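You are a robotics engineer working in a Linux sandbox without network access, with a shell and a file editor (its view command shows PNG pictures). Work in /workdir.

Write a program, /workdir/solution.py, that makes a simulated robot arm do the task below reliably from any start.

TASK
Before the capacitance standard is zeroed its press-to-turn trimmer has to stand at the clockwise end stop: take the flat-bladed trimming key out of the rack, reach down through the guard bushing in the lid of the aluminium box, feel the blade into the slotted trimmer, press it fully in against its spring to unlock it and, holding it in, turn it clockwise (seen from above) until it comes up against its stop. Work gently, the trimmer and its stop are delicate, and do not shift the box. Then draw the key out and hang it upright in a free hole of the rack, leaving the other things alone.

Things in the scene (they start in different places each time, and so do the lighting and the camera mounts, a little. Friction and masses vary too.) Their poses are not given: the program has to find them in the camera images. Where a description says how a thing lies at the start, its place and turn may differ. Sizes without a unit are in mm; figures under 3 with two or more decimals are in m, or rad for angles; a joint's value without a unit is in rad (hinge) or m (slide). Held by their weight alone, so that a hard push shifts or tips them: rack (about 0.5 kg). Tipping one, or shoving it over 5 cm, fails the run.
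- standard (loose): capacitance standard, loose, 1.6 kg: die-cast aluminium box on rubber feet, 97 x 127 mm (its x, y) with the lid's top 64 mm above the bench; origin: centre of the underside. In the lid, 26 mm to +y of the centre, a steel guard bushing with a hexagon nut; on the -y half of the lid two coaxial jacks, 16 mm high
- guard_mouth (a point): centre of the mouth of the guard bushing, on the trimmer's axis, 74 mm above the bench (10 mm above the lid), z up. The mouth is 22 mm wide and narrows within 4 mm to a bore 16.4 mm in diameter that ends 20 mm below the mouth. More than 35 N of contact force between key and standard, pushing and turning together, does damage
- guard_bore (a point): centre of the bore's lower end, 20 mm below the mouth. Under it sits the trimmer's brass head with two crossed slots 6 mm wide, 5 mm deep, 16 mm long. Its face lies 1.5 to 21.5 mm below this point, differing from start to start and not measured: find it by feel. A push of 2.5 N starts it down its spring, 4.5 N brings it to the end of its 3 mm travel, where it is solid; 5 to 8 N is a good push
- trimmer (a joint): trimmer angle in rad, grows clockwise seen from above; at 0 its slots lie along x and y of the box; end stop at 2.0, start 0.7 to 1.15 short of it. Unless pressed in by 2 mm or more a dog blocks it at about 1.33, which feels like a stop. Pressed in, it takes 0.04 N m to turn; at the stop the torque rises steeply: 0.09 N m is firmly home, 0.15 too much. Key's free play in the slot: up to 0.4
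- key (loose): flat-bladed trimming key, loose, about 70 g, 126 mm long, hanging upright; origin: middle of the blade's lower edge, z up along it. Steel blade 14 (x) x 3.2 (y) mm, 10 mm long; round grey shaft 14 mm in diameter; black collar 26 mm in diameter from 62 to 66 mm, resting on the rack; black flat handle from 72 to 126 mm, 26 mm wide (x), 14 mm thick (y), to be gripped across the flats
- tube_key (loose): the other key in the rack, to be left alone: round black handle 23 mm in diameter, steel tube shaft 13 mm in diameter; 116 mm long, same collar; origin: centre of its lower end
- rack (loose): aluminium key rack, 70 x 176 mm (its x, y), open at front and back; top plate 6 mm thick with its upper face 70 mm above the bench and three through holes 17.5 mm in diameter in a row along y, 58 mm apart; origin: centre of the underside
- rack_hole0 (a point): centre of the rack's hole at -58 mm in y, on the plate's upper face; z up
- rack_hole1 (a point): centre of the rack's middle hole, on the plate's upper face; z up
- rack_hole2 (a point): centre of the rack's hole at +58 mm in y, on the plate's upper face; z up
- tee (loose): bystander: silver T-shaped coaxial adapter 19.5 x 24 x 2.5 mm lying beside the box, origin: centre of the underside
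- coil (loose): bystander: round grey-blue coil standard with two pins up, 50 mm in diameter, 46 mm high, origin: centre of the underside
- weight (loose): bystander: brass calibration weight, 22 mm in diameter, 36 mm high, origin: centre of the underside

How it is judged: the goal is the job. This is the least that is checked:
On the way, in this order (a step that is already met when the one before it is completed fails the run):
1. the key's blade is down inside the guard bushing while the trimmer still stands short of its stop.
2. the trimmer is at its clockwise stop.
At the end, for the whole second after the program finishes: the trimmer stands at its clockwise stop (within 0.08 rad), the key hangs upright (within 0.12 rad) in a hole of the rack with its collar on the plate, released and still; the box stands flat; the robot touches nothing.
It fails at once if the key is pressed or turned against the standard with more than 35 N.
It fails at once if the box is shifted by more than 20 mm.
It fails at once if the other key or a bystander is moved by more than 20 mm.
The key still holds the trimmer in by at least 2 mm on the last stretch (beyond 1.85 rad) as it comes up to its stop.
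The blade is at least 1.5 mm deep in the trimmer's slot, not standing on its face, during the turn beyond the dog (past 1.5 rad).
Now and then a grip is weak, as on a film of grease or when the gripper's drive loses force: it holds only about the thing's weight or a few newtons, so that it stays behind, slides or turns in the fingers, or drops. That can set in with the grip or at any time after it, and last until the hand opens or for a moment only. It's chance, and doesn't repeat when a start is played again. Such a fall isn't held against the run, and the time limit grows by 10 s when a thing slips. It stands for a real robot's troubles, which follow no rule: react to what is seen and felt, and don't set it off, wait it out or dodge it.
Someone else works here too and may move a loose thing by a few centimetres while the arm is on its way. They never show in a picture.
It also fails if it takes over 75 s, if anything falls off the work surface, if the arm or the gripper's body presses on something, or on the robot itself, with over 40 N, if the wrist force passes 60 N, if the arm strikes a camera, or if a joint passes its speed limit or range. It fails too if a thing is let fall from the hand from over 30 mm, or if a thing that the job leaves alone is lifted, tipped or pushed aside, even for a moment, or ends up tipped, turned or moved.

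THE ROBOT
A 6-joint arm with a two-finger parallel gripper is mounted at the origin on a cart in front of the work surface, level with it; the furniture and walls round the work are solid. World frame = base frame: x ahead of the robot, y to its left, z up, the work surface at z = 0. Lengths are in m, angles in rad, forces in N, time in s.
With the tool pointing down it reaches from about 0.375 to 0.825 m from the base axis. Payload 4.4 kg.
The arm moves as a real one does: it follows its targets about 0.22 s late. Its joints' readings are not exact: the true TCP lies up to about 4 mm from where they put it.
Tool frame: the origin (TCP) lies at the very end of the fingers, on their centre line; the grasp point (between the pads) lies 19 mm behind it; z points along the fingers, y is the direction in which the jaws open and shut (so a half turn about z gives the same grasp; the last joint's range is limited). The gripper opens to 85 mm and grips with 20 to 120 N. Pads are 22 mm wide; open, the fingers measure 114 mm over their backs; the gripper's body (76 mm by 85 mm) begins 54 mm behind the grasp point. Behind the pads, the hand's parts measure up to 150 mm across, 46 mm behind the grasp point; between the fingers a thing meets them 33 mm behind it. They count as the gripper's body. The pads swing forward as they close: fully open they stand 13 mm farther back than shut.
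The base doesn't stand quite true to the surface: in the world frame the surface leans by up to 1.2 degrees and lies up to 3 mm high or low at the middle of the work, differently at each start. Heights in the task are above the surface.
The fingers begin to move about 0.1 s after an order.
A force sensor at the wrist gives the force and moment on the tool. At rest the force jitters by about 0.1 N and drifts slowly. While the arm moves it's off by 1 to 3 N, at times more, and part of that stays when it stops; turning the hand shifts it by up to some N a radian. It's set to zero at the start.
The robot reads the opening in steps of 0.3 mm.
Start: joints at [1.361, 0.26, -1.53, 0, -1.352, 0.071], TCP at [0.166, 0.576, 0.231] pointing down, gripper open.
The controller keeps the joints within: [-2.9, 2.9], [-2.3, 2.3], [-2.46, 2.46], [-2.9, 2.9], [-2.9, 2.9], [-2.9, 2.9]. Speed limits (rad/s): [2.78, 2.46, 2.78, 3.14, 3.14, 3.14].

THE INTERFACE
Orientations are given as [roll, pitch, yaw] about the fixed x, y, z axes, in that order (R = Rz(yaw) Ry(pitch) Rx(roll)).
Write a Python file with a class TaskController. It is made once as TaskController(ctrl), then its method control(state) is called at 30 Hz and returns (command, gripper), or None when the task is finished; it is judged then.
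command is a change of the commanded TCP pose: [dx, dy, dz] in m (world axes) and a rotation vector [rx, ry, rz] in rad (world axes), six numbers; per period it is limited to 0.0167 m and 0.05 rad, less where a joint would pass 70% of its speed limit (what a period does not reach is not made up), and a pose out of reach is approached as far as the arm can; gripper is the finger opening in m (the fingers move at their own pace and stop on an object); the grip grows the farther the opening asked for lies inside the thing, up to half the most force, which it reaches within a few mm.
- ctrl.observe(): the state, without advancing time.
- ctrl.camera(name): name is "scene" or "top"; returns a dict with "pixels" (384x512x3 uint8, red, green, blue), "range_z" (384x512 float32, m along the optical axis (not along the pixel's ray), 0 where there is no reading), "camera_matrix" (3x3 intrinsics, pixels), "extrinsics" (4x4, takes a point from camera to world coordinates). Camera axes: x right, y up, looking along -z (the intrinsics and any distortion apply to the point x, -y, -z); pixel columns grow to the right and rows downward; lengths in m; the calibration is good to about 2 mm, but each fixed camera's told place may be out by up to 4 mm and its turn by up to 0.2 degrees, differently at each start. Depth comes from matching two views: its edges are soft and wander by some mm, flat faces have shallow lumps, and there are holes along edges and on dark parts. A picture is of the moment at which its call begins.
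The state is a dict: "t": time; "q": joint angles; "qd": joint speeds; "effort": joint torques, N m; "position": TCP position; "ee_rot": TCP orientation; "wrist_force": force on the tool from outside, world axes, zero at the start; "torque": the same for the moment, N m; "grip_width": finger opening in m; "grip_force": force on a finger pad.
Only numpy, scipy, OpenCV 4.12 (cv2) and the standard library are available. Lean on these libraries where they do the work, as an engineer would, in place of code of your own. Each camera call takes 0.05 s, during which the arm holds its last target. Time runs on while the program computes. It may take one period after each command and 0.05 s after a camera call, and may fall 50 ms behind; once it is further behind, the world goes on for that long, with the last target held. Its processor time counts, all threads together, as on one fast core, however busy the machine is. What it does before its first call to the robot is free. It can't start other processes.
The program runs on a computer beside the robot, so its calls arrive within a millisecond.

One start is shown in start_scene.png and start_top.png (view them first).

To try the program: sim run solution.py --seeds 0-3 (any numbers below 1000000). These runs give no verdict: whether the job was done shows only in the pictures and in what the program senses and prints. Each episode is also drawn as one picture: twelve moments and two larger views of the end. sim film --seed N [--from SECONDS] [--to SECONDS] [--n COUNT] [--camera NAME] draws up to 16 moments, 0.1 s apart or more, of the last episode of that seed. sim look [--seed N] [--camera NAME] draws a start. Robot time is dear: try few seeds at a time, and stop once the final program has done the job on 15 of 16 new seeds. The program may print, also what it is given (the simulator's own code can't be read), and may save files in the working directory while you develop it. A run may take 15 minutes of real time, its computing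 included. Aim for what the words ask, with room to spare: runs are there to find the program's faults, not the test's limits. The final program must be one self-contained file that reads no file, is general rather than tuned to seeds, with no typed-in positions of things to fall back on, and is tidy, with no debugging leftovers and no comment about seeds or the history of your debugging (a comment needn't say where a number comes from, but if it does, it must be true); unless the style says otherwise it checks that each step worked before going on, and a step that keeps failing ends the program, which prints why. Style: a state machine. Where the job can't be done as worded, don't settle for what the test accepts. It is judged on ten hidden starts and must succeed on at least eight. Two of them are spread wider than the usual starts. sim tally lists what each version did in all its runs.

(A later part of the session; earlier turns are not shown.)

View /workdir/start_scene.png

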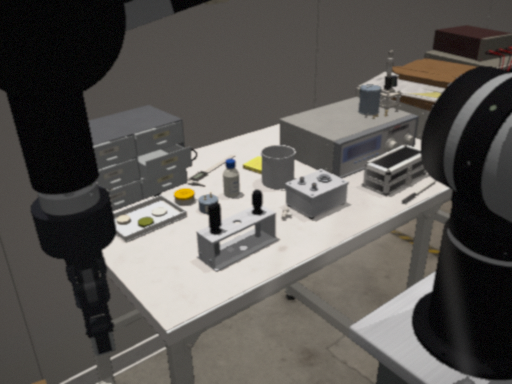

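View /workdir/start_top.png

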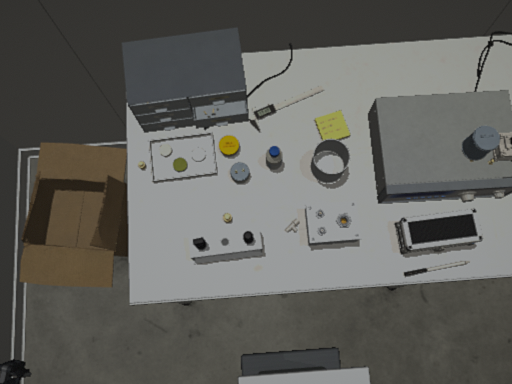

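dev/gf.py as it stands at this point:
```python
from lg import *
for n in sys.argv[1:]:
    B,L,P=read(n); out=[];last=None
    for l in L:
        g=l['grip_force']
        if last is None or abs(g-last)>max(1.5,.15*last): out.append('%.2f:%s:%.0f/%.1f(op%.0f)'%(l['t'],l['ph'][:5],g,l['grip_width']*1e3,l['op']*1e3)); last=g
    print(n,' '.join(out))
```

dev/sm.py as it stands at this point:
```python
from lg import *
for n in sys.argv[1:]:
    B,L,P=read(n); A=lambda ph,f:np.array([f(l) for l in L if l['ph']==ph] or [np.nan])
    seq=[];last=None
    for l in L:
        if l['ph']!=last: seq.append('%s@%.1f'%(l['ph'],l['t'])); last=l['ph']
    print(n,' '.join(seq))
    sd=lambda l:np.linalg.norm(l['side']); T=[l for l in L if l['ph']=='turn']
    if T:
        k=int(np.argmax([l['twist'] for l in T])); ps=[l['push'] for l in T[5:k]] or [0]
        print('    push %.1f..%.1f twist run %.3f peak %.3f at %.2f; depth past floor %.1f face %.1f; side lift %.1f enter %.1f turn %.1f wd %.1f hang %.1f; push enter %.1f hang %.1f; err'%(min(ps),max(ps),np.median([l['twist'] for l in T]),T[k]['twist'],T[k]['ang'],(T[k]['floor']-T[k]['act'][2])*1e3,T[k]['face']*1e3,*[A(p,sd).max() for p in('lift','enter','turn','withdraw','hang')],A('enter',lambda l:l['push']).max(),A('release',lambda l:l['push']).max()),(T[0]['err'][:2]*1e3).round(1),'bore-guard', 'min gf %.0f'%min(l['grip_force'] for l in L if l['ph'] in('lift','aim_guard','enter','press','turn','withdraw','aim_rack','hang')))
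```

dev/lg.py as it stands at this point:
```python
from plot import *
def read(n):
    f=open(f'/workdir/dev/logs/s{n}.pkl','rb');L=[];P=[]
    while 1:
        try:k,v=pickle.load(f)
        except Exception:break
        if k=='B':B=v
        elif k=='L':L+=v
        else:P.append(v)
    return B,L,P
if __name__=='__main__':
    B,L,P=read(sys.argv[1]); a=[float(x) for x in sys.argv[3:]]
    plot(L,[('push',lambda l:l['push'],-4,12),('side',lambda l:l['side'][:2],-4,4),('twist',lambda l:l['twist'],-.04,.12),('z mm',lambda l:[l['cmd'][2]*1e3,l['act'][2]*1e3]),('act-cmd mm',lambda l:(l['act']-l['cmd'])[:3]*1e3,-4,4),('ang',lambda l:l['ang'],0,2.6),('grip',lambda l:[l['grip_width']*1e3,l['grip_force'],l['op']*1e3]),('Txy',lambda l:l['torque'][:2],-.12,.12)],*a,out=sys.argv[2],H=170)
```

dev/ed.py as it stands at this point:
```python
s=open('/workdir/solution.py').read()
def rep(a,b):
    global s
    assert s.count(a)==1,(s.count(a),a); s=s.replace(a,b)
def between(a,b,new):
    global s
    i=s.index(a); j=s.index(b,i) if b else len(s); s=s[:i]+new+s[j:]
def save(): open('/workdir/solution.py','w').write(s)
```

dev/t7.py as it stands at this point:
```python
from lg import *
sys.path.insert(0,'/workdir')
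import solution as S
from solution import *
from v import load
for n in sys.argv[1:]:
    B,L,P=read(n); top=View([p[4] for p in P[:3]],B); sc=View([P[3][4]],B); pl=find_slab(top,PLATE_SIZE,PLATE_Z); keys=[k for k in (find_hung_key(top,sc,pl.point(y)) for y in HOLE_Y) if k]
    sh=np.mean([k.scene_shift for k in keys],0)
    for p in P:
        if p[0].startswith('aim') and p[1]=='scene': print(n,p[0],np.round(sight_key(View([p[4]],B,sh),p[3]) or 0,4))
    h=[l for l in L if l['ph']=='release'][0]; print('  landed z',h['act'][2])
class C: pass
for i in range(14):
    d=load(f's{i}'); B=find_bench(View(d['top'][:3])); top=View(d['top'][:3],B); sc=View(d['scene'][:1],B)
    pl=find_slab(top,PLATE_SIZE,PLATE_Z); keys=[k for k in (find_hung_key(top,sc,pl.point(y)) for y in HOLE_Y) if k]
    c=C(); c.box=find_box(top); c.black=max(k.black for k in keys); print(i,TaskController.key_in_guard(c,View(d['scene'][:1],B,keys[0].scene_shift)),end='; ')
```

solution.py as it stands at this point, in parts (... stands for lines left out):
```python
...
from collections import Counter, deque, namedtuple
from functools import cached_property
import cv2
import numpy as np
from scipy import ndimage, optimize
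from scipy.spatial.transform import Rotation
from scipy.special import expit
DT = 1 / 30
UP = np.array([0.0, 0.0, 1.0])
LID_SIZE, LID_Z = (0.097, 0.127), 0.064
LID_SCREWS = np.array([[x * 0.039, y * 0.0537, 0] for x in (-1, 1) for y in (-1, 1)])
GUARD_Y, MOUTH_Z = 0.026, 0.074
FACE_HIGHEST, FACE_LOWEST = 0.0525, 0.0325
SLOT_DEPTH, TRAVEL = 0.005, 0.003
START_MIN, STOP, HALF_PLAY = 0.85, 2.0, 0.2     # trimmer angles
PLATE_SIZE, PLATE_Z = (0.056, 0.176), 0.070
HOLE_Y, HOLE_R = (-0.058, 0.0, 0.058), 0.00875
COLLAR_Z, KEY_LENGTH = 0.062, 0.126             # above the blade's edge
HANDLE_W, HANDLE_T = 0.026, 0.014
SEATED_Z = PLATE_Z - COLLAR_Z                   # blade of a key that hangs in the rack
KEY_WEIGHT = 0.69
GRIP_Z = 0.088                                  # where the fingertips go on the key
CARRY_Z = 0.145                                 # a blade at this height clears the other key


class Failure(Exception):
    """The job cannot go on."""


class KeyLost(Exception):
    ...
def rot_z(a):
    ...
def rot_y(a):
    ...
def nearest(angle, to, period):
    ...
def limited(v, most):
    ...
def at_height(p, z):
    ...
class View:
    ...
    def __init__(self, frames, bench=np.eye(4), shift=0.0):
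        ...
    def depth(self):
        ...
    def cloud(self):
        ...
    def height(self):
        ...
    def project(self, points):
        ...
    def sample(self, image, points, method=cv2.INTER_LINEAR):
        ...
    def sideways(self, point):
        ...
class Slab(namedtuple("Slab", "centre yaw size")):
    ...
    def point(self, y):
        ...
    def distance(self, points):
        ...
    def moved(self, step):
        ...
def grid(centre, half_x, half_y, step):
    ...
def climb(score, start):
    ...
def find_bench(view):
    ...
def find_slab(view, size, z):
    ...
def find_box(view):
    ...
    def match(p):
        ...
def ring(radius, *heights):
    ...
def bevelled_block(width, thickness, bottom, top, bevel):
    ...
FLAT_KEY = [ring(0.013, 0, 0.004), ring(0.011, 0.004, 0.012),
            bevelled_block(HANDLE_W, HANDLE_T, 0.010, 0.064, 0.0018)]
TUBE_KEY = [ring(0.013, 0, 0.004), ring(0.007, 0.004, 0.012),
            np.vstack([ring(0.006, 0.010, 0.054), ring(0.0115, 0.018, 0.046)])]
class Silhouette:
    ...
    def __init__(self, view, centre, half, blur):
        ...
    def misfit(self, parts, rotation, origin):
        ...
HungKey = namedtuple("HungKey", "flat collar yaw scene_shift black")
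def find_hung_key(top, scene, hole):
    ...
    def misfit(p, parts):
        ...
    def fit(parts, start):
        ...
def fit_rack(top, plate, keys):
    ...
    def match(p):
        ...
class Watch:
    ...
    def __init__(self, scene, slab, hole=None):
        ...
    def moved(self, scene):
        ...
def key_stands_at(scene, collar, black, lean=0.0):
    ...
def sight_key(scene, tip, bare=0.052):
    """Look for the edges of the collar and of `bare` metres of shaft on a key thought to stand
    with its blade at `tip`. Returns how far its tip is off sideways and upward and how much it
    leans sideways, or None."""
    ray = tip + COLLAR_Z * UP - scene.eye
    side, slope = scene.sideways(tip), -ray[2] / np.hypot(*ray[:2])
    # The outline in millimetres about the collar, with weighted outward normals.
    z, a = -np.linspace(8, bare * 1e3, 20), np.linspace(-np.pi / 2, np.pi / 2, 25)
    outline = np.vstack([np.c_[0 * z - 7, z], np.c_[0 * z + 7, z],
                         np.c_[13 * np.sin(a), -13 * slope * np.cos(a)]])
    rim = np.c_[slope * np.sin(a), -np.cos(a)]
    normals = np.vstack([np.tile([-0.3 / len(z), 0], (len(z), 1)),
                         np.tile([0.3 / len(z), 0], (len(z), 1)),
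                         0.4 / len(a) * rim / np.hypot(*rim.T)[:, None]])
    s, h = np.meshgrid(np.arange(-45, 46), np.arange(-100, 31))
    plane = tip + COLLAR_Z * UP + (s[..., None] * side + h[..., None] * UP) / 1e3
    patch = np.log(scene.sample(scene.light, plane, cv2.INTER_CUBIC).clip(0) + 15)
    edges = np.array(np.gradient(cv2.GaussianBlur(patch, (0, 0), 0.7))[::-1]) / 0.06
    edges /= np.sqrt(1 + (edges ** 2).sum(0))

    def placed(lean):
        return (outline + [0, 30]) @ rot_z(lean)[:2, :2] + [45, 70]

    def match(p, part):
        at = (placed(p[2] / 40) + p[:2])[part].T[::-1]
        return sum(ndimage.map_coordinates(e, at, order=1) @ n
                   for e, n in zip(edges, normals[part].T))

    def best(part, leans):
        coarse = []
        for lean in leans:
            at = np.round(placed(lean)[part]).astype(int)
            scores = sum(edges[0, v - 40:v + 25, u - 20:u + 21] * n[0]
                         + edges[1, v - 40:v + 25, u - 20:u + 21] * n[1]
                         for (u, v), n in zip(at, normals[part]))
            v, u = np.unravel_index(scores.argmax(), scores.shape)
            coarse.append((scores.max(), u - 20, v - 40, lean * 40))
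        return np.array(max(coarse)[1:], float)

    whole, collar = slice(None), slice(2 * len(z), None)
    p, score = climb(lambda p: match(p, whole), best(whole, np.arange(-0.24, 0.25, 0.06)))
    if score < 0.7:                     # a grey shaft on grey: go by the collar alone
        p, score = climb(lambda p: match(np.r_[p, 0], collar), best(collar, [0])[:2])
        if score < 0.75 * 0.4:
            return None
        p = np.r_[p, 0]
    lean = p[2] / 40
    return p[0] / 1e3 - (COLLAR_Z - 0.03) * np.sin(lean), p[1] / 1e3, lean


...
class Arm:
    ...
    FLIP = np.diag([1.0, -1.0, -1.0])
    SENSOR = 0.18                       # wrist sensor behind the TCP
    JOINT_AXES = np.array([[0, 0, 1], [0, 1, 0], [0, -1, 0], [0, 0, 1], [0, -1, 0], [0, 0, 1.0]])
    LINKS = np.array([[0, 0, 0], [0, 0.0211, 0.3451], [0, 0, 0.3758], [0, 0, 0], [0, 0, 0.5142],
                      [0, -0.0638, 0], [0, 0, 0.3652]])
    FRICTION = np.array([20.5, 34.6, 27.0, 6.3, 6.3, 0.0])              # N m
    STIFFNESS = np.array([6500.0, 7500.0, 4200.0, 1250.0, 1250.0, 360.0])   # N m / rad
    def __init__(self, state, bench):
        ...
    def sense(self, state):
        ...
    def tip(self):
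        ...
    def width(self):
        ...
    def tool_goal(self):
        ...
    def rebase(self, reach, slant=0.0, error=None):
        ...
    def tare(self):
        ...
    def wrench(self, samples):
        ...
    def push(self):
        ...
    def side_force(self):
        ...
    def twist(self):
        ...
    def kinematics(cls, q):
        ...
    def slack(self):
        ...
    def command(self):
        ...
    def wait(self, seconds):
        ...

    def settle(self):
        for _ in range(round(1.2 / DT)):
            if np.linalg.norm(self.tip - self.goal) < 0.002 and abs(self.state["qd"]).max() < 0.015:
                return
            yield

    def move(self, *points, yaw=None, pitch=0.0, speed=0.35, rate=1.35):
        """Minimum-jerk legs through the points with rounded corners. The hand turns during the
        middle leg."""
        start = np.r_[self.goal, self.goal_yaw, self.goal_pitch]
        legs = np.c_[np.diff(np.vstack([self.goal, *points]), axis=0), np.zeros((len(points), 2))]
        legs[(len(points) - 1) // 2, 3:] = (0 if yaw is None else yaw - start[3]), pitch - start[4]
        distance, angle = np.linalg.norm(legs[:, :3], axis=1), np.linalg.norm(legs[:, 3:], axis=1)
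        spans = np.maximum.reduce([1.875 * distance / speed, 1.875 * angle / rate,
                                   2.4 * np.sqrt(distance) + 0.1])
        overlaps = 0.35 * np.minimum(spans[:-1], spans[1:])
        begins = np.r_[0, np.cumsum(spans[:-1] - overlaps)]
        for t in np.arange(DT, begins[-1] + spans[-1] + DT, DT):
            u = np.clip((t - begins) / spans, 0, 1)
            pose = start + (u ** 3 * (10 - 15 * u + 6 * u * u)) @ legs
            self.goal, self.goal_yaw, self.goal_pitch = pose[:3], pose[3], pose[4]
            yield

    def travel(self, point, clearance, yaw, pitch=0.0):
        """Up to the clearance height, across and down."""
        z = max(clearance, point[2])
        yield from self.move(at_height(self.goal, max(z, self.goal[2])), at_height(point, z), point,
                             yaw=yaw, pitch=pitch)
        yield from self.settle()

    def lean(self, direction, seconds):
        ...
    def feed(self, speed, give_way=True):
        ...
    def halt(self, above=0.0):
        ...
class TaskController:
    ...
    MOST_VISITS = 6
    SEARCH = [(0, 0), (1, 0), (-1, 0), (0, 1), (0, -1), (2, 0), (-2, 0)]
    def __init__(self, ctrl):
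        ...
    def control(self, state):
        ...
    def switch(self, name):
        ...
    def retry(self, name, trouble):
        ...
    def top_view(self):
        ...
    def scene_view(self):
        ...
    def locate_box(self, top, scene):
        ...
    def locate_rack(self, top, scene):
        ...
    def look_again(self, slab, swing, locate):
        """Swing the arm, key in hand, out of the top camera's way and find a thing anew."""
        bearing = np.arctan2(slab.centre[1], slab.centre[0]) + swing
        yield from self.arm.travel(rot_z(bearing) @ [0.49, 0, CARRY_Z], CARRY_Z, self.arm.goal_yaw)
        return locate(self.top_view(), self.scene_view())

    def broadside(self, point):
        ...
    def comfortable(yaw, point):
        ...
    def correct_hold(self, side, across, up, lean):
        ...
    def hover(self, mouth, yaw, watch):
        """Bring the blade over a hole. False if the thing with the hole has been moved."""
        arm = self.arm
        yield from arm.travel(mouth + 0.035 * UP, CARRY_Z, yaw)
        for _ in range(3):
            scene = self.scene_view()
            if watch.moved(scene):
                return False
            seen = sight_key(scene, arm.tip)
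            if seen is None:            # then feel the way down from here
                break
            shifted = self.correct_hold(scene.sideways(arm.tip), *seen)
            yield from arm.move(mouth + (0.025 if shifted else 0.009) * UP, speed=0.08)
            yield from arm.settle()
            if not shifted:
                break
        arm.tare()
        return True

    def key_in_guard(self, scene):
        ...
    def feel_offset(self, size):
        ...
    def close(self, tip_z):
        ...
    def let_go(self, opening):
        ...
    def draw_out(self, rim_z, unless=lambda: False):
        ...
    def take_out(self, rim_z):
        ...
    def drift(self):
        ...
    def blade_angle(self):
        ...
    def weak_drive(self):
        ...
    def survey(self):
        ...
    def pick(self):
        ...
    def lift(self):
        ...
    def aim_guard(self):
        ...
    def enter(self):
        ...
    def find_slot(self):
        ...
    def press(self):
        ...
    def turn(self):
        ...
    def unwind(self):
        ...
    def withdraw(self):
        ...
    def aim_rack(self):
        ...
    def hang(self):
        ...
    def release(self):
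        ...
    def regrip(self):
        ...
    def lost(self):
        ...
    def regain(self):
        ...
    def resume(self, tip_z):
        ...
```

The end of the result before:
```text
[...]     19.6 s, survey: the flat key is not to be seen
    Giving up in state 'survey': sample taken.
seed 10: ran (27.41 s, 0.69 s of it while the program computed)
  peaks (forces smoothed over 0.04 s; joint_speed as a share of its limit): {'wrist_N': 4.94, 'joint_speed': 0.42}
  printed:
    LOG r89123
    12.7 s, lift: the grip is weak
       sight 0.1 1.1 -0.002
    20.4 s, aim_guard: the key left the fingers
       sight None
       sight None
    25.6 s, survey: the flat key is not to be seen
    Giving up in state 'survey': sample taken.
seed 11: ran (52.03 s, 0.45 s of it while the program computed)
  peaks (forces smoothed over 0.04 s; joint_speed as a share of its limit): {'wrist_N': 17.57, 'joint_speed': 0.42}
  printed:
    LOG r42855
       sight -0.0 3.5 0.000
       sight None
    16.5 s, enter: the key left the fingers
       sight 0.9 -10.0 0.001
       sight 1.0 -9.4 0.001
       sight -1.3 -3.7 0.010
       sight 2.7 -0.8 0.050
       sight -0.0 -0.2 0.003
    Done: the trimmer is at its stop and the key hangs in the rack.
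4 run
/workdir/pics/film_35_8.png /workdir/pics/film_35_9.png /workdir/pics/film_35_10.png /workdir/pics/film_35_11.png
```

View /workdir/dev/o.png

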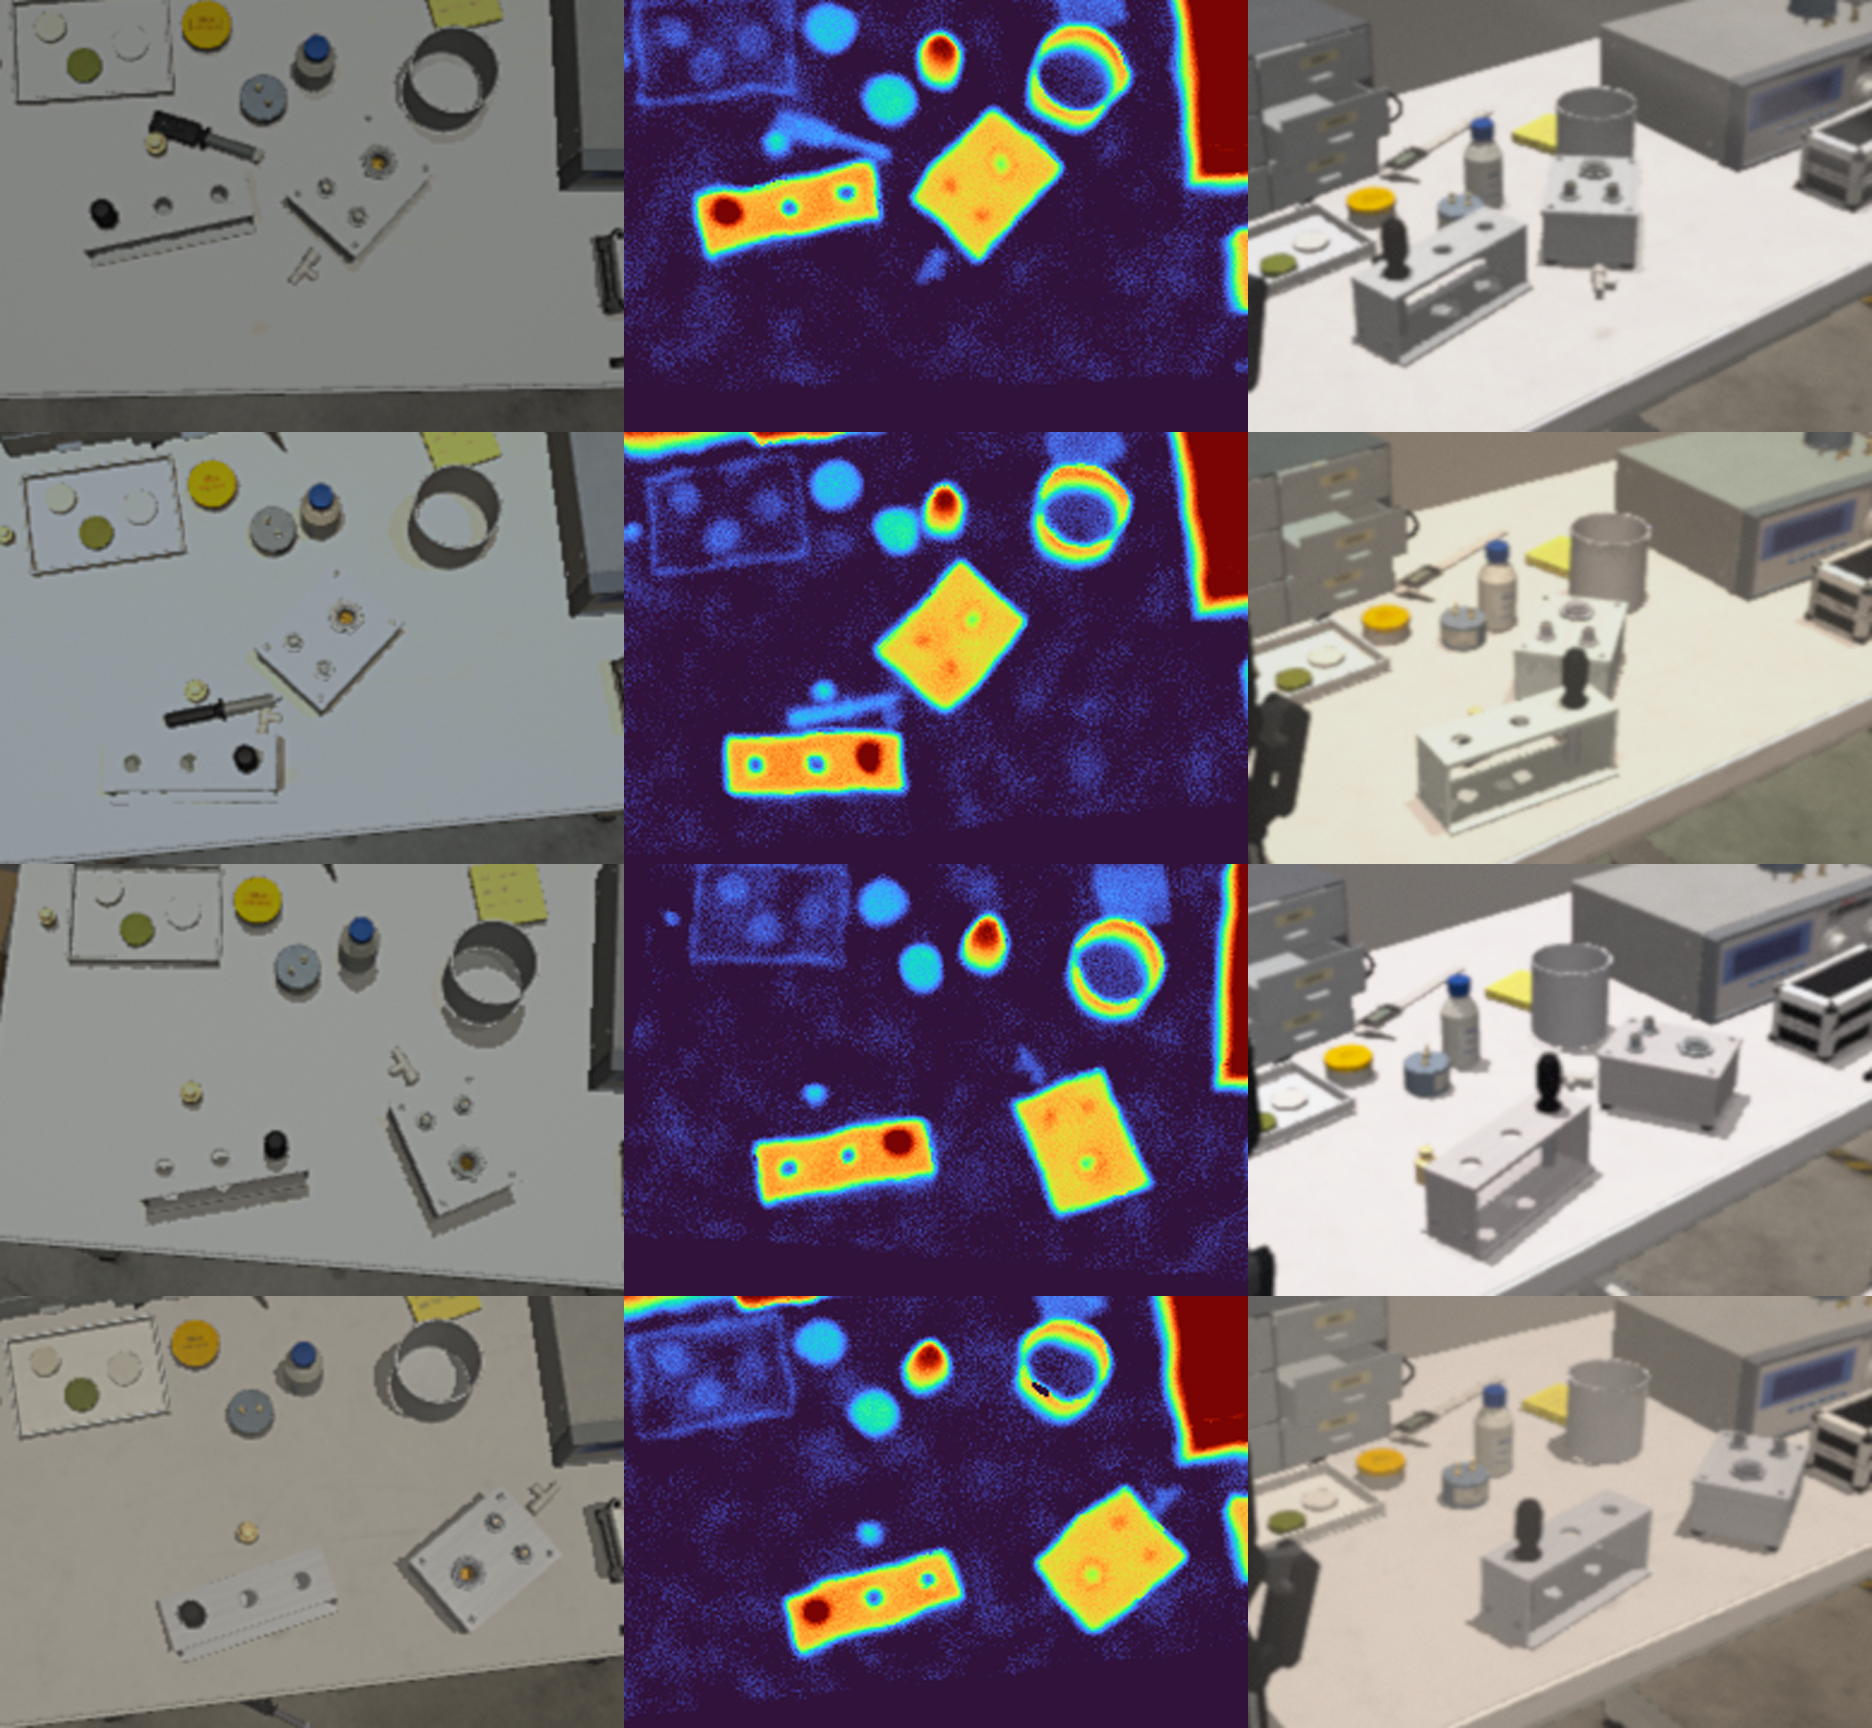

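```bash
cd /workdir/dev; python3 gf.py d8 d10 d11 | cut -c1-400; python3 sm.py d11; cat > t8.py <<'E'
from lg import *
sys.path.insert(0,'/workdir')
src=open('/workdir/solution.py').read().replace("    if score < 0.7: ","    DBG.append((patch,score,p,match(np.array([0,1.5,0]),collar)/.4,match(np.r_[best(collar,[0])],collar)/.4,best(collar,[0])))\n    if score < 0.7: ")
DBG=[];exec(src)
ims=[]
for n in sys.argv[1:]:
    B,L,P=read(n); top=View([p[4] for p in P[:3]],B); sc=View([P[3][4]],B); pl=find_slab(top,PLATE_SIZE,PLATE_Z); keys=[k for k in (find_hung_key(top,sc,pl.point(y)) for y in HOLE_Y) if k]
    sh=np.mean([k.scene_shift for k in keys],0)
    for p in P:
        if p[0] in('aim_guard','aim_rack','lift','withdraw') and p[1]=='scene':
            r=sight_key(View([p[4]],B,sh),p[3]); d=DBG[-1]; print(n,p[0],np.round(r or 0,4),*[np.round(x,2) for x in d[1:]])
            ims.append(cv2.resize(np.clip((d[0][::-1]-3)*100,0,255).astype(np.uint8),None,fx=2.5,fy=2.5))
cv2.imwrite('o.png',np.hstack(ims[:8]))
E
python3 t8.py 3 d11 d8
```

View /workdir/dev/o.png

```text
d8 0.00:pick:0/85.5(op60) 11.07:pick:40/13.7(op7) 11.10:pick:59/13.4(op6) 11.30:pick:43/13.7(op0) 11.33:pick:18/13.7(op0) 11.37:pick:13/14.0(op0) 13.37:regri:0/17.4(op22) 14.53:regri:41/13.7(op7) 14.57:regri:58/13.4(op6) 18.32:aim_g:0/14.6(op0)
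d10 0.00:pick:0/85.5(op60) 11.50:pick:11/14.0(op8) 11.53:pick:53/13.4(op7) 11.80:pick:18/13.7(op0) 11.83:pick:10/14.0(op0) 11.87:pick:8/14.0(op0) 14.10:regri:0/17.4(op22) 15.30:regri:41/13.7(op7) 15.33:regri:58/13.4(op6) 19.98:aim_g:0/14.6(op0)
d11 0.00:pick:0/85.5(op60) 7.00:pick:4/26.7(op31) 7.03:pick:6/26.4(op31) 7.13:pick:0/29.9(op52) 11.33:pick:11/14.0(op8) 11.37:pick:53/13.4(op7) 16.05:aim_g:0/14.6(op0) 22.23:regai:6/28.6(op27) 22.27:regai:32/27.4(op27) 22.57:regai:0/30.8(op62) 25.60:regai:2/19.0(op13) 25.63:regai:10/17.7(op12) 25.67:regai:17/16.5(op11) 25.70:regai:32/15.6(op9) 25.73:regai:54/14.6(op8) 49.25:relea:0/16.8(op44)
d11 pick@0.0 lift@11.7 aim_guard@13.7 enter@16.3 lost@16.5 regain@16.9 enter@27.2 find_slot@28.2 press@29.9 turn@31.7 withdraw@36.8 aim_rack@39.1 hang@44.2 release@49.1 done@50.7
    push 10.5..12.8 twist run 0.061 peak 0.113 at 2.29; depth past floor 3.2 face 33.0; side lift 0.1 enter 3.6 turn 6.2 wd 2.3 hang 0.2; push enter 3.1 hang 19.4; err [-7.2  1.6] bore-guard min gf 0
3 aim_guard [-0.001   0.0172  0.    ] 0.62 [ 0.44 17.2  -1.13] 0.49 0.76 [ 0. 17.  0.]
3 aim_rack [0.0008 0.0022 0.0127] 0.89 [1.25 2.17 0.51] 0.86 0.9 [1. 2. 0.]
d11 lift [0.     0.0035 0.0001] 0.88 [0.01 3.5  0.  ] 0.8 0.88 [0. 4. 0.]
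d11 aim_guard 0 0.61 [ -0.14 -36.6    2.67] 0.02 0.53 [ -3. -36.   0.]
d11 withdraw [-0.0012 -0.0036  0.0082] 0.78 [-0.92 -3.61  0.33] 0.25 0.81 [-1. -4.  0.]
d11 aim_rack [ 0.0027 -0.0008  0.0498] 0.88 [ 4.25 -0.84  1.99] 0.42 0.9 [ 6. -1.  0.]
d11 aim_rack [-0.     -0.0002  0.0028] 0.87 [ 0.04 -0.25  0.11] 0.85 0.89 [0. 0. 0.]
d8 lift [-0.001   0.0016  0.0004] 0.89 [-1.    1.57  0.02] 0.85 0.85 [-1.  2.  0.]
```

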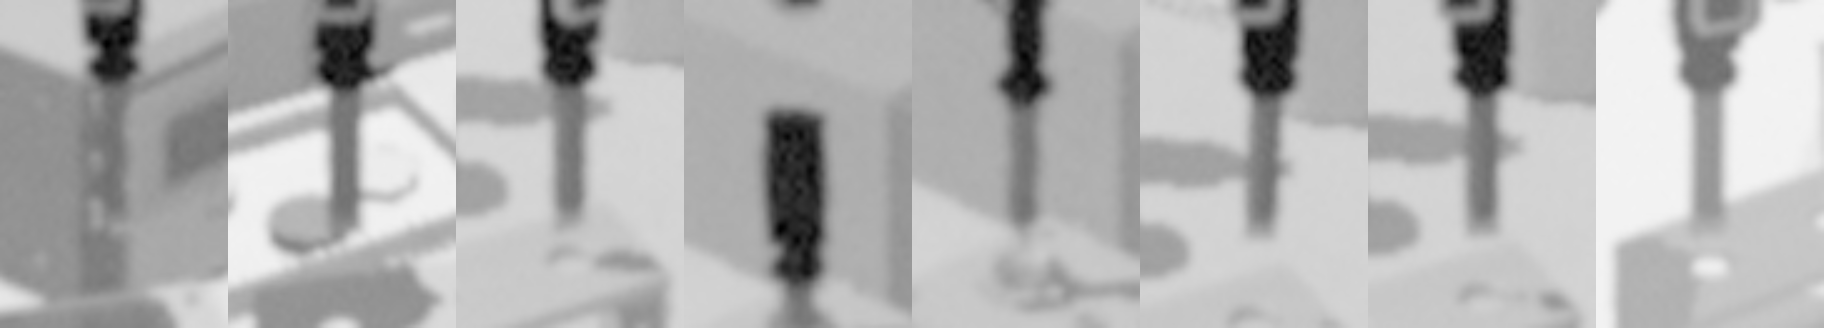

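```bash
cd /workdir/dev; python3 - <<'E'
from ed import *
rep('''    patch = np.log(scene.sample(scene.light, plane, cv2.INTER_CUBIC).clip(0) + 15)
    edges = np.array(np.gradient(cv2.GaussianBlur(patch, (0, 0), 0.7))[::-1]) / 0.06
''','''    patch = scene.sample(scene.light, plane, cv2.INTER_CUBIC)
    edges = np.array(np.gradient(cv2.GaussianBlur(patch, (0, 0), 0.7))[::-1]) / 6
''')
rep('''CARRY_Z = 0.145                                 # a blade at this height clears the other key''','''CARRY_Z = 0.12                                  # clears box and rack even if the key slides down''')
rep('''    def move(self, *points, yaw=None, pitch=0.0, speed=0.35, rate=1.35):
        """Minimum-jerk legs through the points with rounded corners. The hand turns during the
        middle leg."""''','''    def move(self, *points, yaw=None, bow=0.0, speed=0.35, rate=1.35):
        """Minimum-jerk legs through the points with rounded corners. During the middle leg the
        hand turns and comes upright, and the path bulges by the vector `bow`."""
        middle = (len(points) - 1) // 2''')
rep('''legs[(len(points) - 1) // 2, 3:] = (0 if yaw is None else yaw - start[3]), pitch - start[4]''','''legs[middle, 3:] = (0 if yaw is None else yaw - start[3]), -start[4]''')
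rep('''            pose = start + (u ** 3 * (10 - 15 * u + 6 * u * u)) @ legs
            self.goal, self.goal_yaw, self.goal_pitch = pose[:3], pose[3], pose[4]
''','''            done = u ** 3 * (10 - 15 * u + 6 * u * u)
            pose = start + done @ legs
            self.goal = pose[:3] + bow * 4 * done[middle] * (1 - done[middle])
            self.goal_yaw, self.goal_pitch = pose[3:]
''')
between('    def travel(','    def lean(','''    def travel(self, point, clearance, yaw, around=None):
        """Up to the clearance height, across and down, giving the point `around` a berth."""
        z, line, bow = max(clearance, point[2]), at_height(point - self.goal, 0), 0.0
        if around is not None and line @ line > 1e-4:
            along = (around - self.goal) @ line / (line @ line)
            left = np.cross(UP, line) / np.linalg.norm(line)
            aside = (around - self.goal) @ left
            if 0.1 < along < 0.9 and abs(aside) < 0.045:
                bow = -np.copysign(0.045 - abs(aside), aside) / (4 * along * (1 - along)) * left
        yield from self.move(at_height(self.goal, max(z, self.goal[2])), at_height(point, z), point,
                             yaw=yaw, bow=bow)
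        yield from self.settle()

''')
rep('''        yield from self.arm.travel(rot_z(bearing) @ [0.49, 0, CARRY_Z], CARRY_Z, self.arm.goal_yaw)
''','''        yield from self.arm.travel(rot_z(bearing) @ [0.49, 0, 0.15], 0.15, self.arm.goal_yaw)
''')
rep('''mouth + 0.035 * UP, CARRY_Z, yaw)''','''mouth + 0.035 * UP, CARRY_Z, yaw, around=self.other_key)''')
save()
E
python3 t8.py 0 1 2 3 d11 d8 d9 d10; python3 t7.py | tail -1
```

```text
0 aim_guard [ 0.0001  0.0009 -0.0019] 0.89 [-0.01  0.9  -0.08] 0.81 0.82 [0. 1. 0.]
0 aim_rack [ 0.      0.0015 -0.0003] 0.86 [ 0.02  1.53 -0.01] 0.83 0.82 [0. 2. 0.]
1 aim_guard [-0.001   0.0018  0.0001] 0.84 [-1.01  1.75  0.  ] 0.84 0.85 [-1.  2.  0.]
1 aim_rack [ 0.0011  0.0022 -0.0031] 0.89 [ 0.97  2.25 -0.12] 0.86 0.88 [1. 2. 0.]
2 aim_guard [ 0.0001  0.0008 -0.0184] 0.86 [-0.45  0.78 -0.74] 0.82 0.84 [-1.  1.  0.]
2 aim_rack [ 0.0003  0.0017 -0.0092] 0.85 [-0.02  1.68 -0.37] 0.78 0.8 [-1.  2.  0.]
3 aim_guard 0 0.56 [ 0.45 17.15 -1.06] 0.43 0.68 [-1. 17.  0.]
3 aim_rack [0.0012 0.0019 0.0059] 0.87 [1.35 1.89 0.24] 0.8 0.82 [2. 2. 0.]
d11 lift [0.    0.003 0.   ] 0.87 [0. 3. 0.] 0.77 0.84 [0. 3. 0.]
d11 aim_guard 0 0.49 [  1.32 -36.66   0.64] 0.02 0.43 [ -1. -20.   0.]
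d11 withdraw [-0.0012 -0.0042  0.0099] 0.75 [-0.93 -4.25  0.4 ] 0.2 0.74 [ 0. -4.  0.]
d11 aim_rack [ 0.0028 -0.0013  0.0454] 0.86 [ 4.25 -1.3   1.81] 0.34 0.85 [ 5. -1.  0.]
d11 aim_rack [-0.0001 -0.0007  0.0071] 0.86 [ 0.11 -0.66  0.28] 0.77 0.85 [ 0. -1.  0.]
d8 lift [-0.001   0.0013  0.001 ] 0.91 [-1.    1.32  0.04] 0.84 0.85 [-1.  1.  0.]
d9 lift [-0.0003  0.0014  0.0292] 0.94 [0.66 1.38 1.17] 0.87 0.88 [1. 2. 0.]
d10 lift [ 0.      0.0009 -0.0014] 0.86 [-0.    0.88 -0.05] 0.81 0.82 [0. 1. 0.]
0 None; 1 None; 2 None; 3 None; 4 None; 5 None; 6 None; 7 None; 8 None; 9 None; 10 None; 11 None; 12 None; 13 None;
```

```bash
cd /workdir/dev; python3 - <<'E'
from ed import *
rep('''    z, a = -np.linspace(8, bare * 1e3, 20), np.linspace(-np.pi / 2, np.pi / 2, 25)
    outline = np.vstack([np.c_[0 * z - 7, z], np.c_[0 * z + 7, z],
                         np.c_[13 * np.sin(a), -13 * slope * np.cos(a)]])
''','''    z, a = -np.linspace(8, bare * 1e3, 20), np.arcsin(np.linspace(-1, 1, 21))
    outline = np.vstack([np.c_[0 * z - 7, z], np.c_[0 * z + 7, z],
                         np.c_[12 * np.sin(a), 1 - 12 * slope * np.cos(a)]])
''')
rep("[::-1]) / 6\n","[::-1]) / 4\n")
save()
E
sed -i 's/np.array(\[0,1.5,0\])/np.array([0,0,0])/' t8.py; python3 t8.py 0 1 2 3 d11 d8 d9 d10; python3 t7.py | tail -1
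```

```text
0 aim_guard [-0.     -0.0002  0.0006] 0.91 [-0.01 -0.17  0.02] 0.81 0.81 [0. 0. 0.]
0 aim_rack [ 0.0001  0.0002 -0.0016] 0.88 [ 0.03  0.19 -0.06] 0.82 0.82 [0. 0. 0.]
1 aim_guard [-0.0009  0.0008 -0.0059] 0.9 [-1.13  0.79 -0.24] 0.89 0.9 [-1.  1.  0.]
1 aim_rack [ 0.0024  0.0011 -0.0406] 0.93 [ 1.1   1.06 -1.62] 0.89 0.91 [0. 1. 0.]
2 aim_guard [ 0.0002 -0.0004 -0.0212] 0.91 [-0.49 -0.36 -0.85] 0.86 0.86 [-2. -1.  0.]
2 aim_rack [ 0.     -0.0001 -0.0001] 0.91 [ 0.   -0.06 -0.01] 0.86 0.87 [-1.  0.  0.]
3 aim_guard [-0.     0.002  0.   ] 0.6 [ 0.51 15.84 -1.04] 0.64 0.79 [0. 2. 0.]
3 aim_rack [0.0009 0.0003 0.0087] 0.91 [1.17 0.34 0.35] 0.87 0.87 [0. 0. 0.]
d11 lift [-0.      0.0019  0.    ] 0.91 [-0.    1.89  0.  ] 0.8 0.87 [1. 2. 0.]
d11 aim_guard 0 0.52 [  1.08 -38.07   0.4 ] 0.07 0.36 [  0. -37.   0.]
d11 withdraw [-0.0013 -0.0058  0.0158] 0.83 [-0.81 -5.82  0.63] 0.2 0.8 [ 0. -6.  0.]
d11 aim_rack [ 0.0027 -0.0027  0.0513] 0.9 [ 4.31 -2.66  2.05] 0.47 0.88 [ 7. -3.  0.]
d11 aim_rack [-0.0003 -0.0018  0.0206] 0.89 [ 0.36 -1.84  0.82] 0.78 0.86 [ 1. -2.  0.]
d8 lift [-0.002  -0.      0.0269] 0.92 [-1.12 -0.05  1.07] 0.84 0.84 [0. 0. 0.]
d9 lift [0.001 0.    0.   ] 0.95 [1. 0. 0.] 0.89 0.88 [0. 1. 0.]
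d10 lift [ 0.0002 -0.0004 -0.007 ] 0.9 [-0.02 -0.38 -0.28] 0.86 0.86 [0. 0. 0.]
0 None; 1 None; 2 None; 3 None; 4 None; 5 None; 6 None; 7 None; 8 None; 9 None; 10 None; 11 None; 12 None; 13 None;
```

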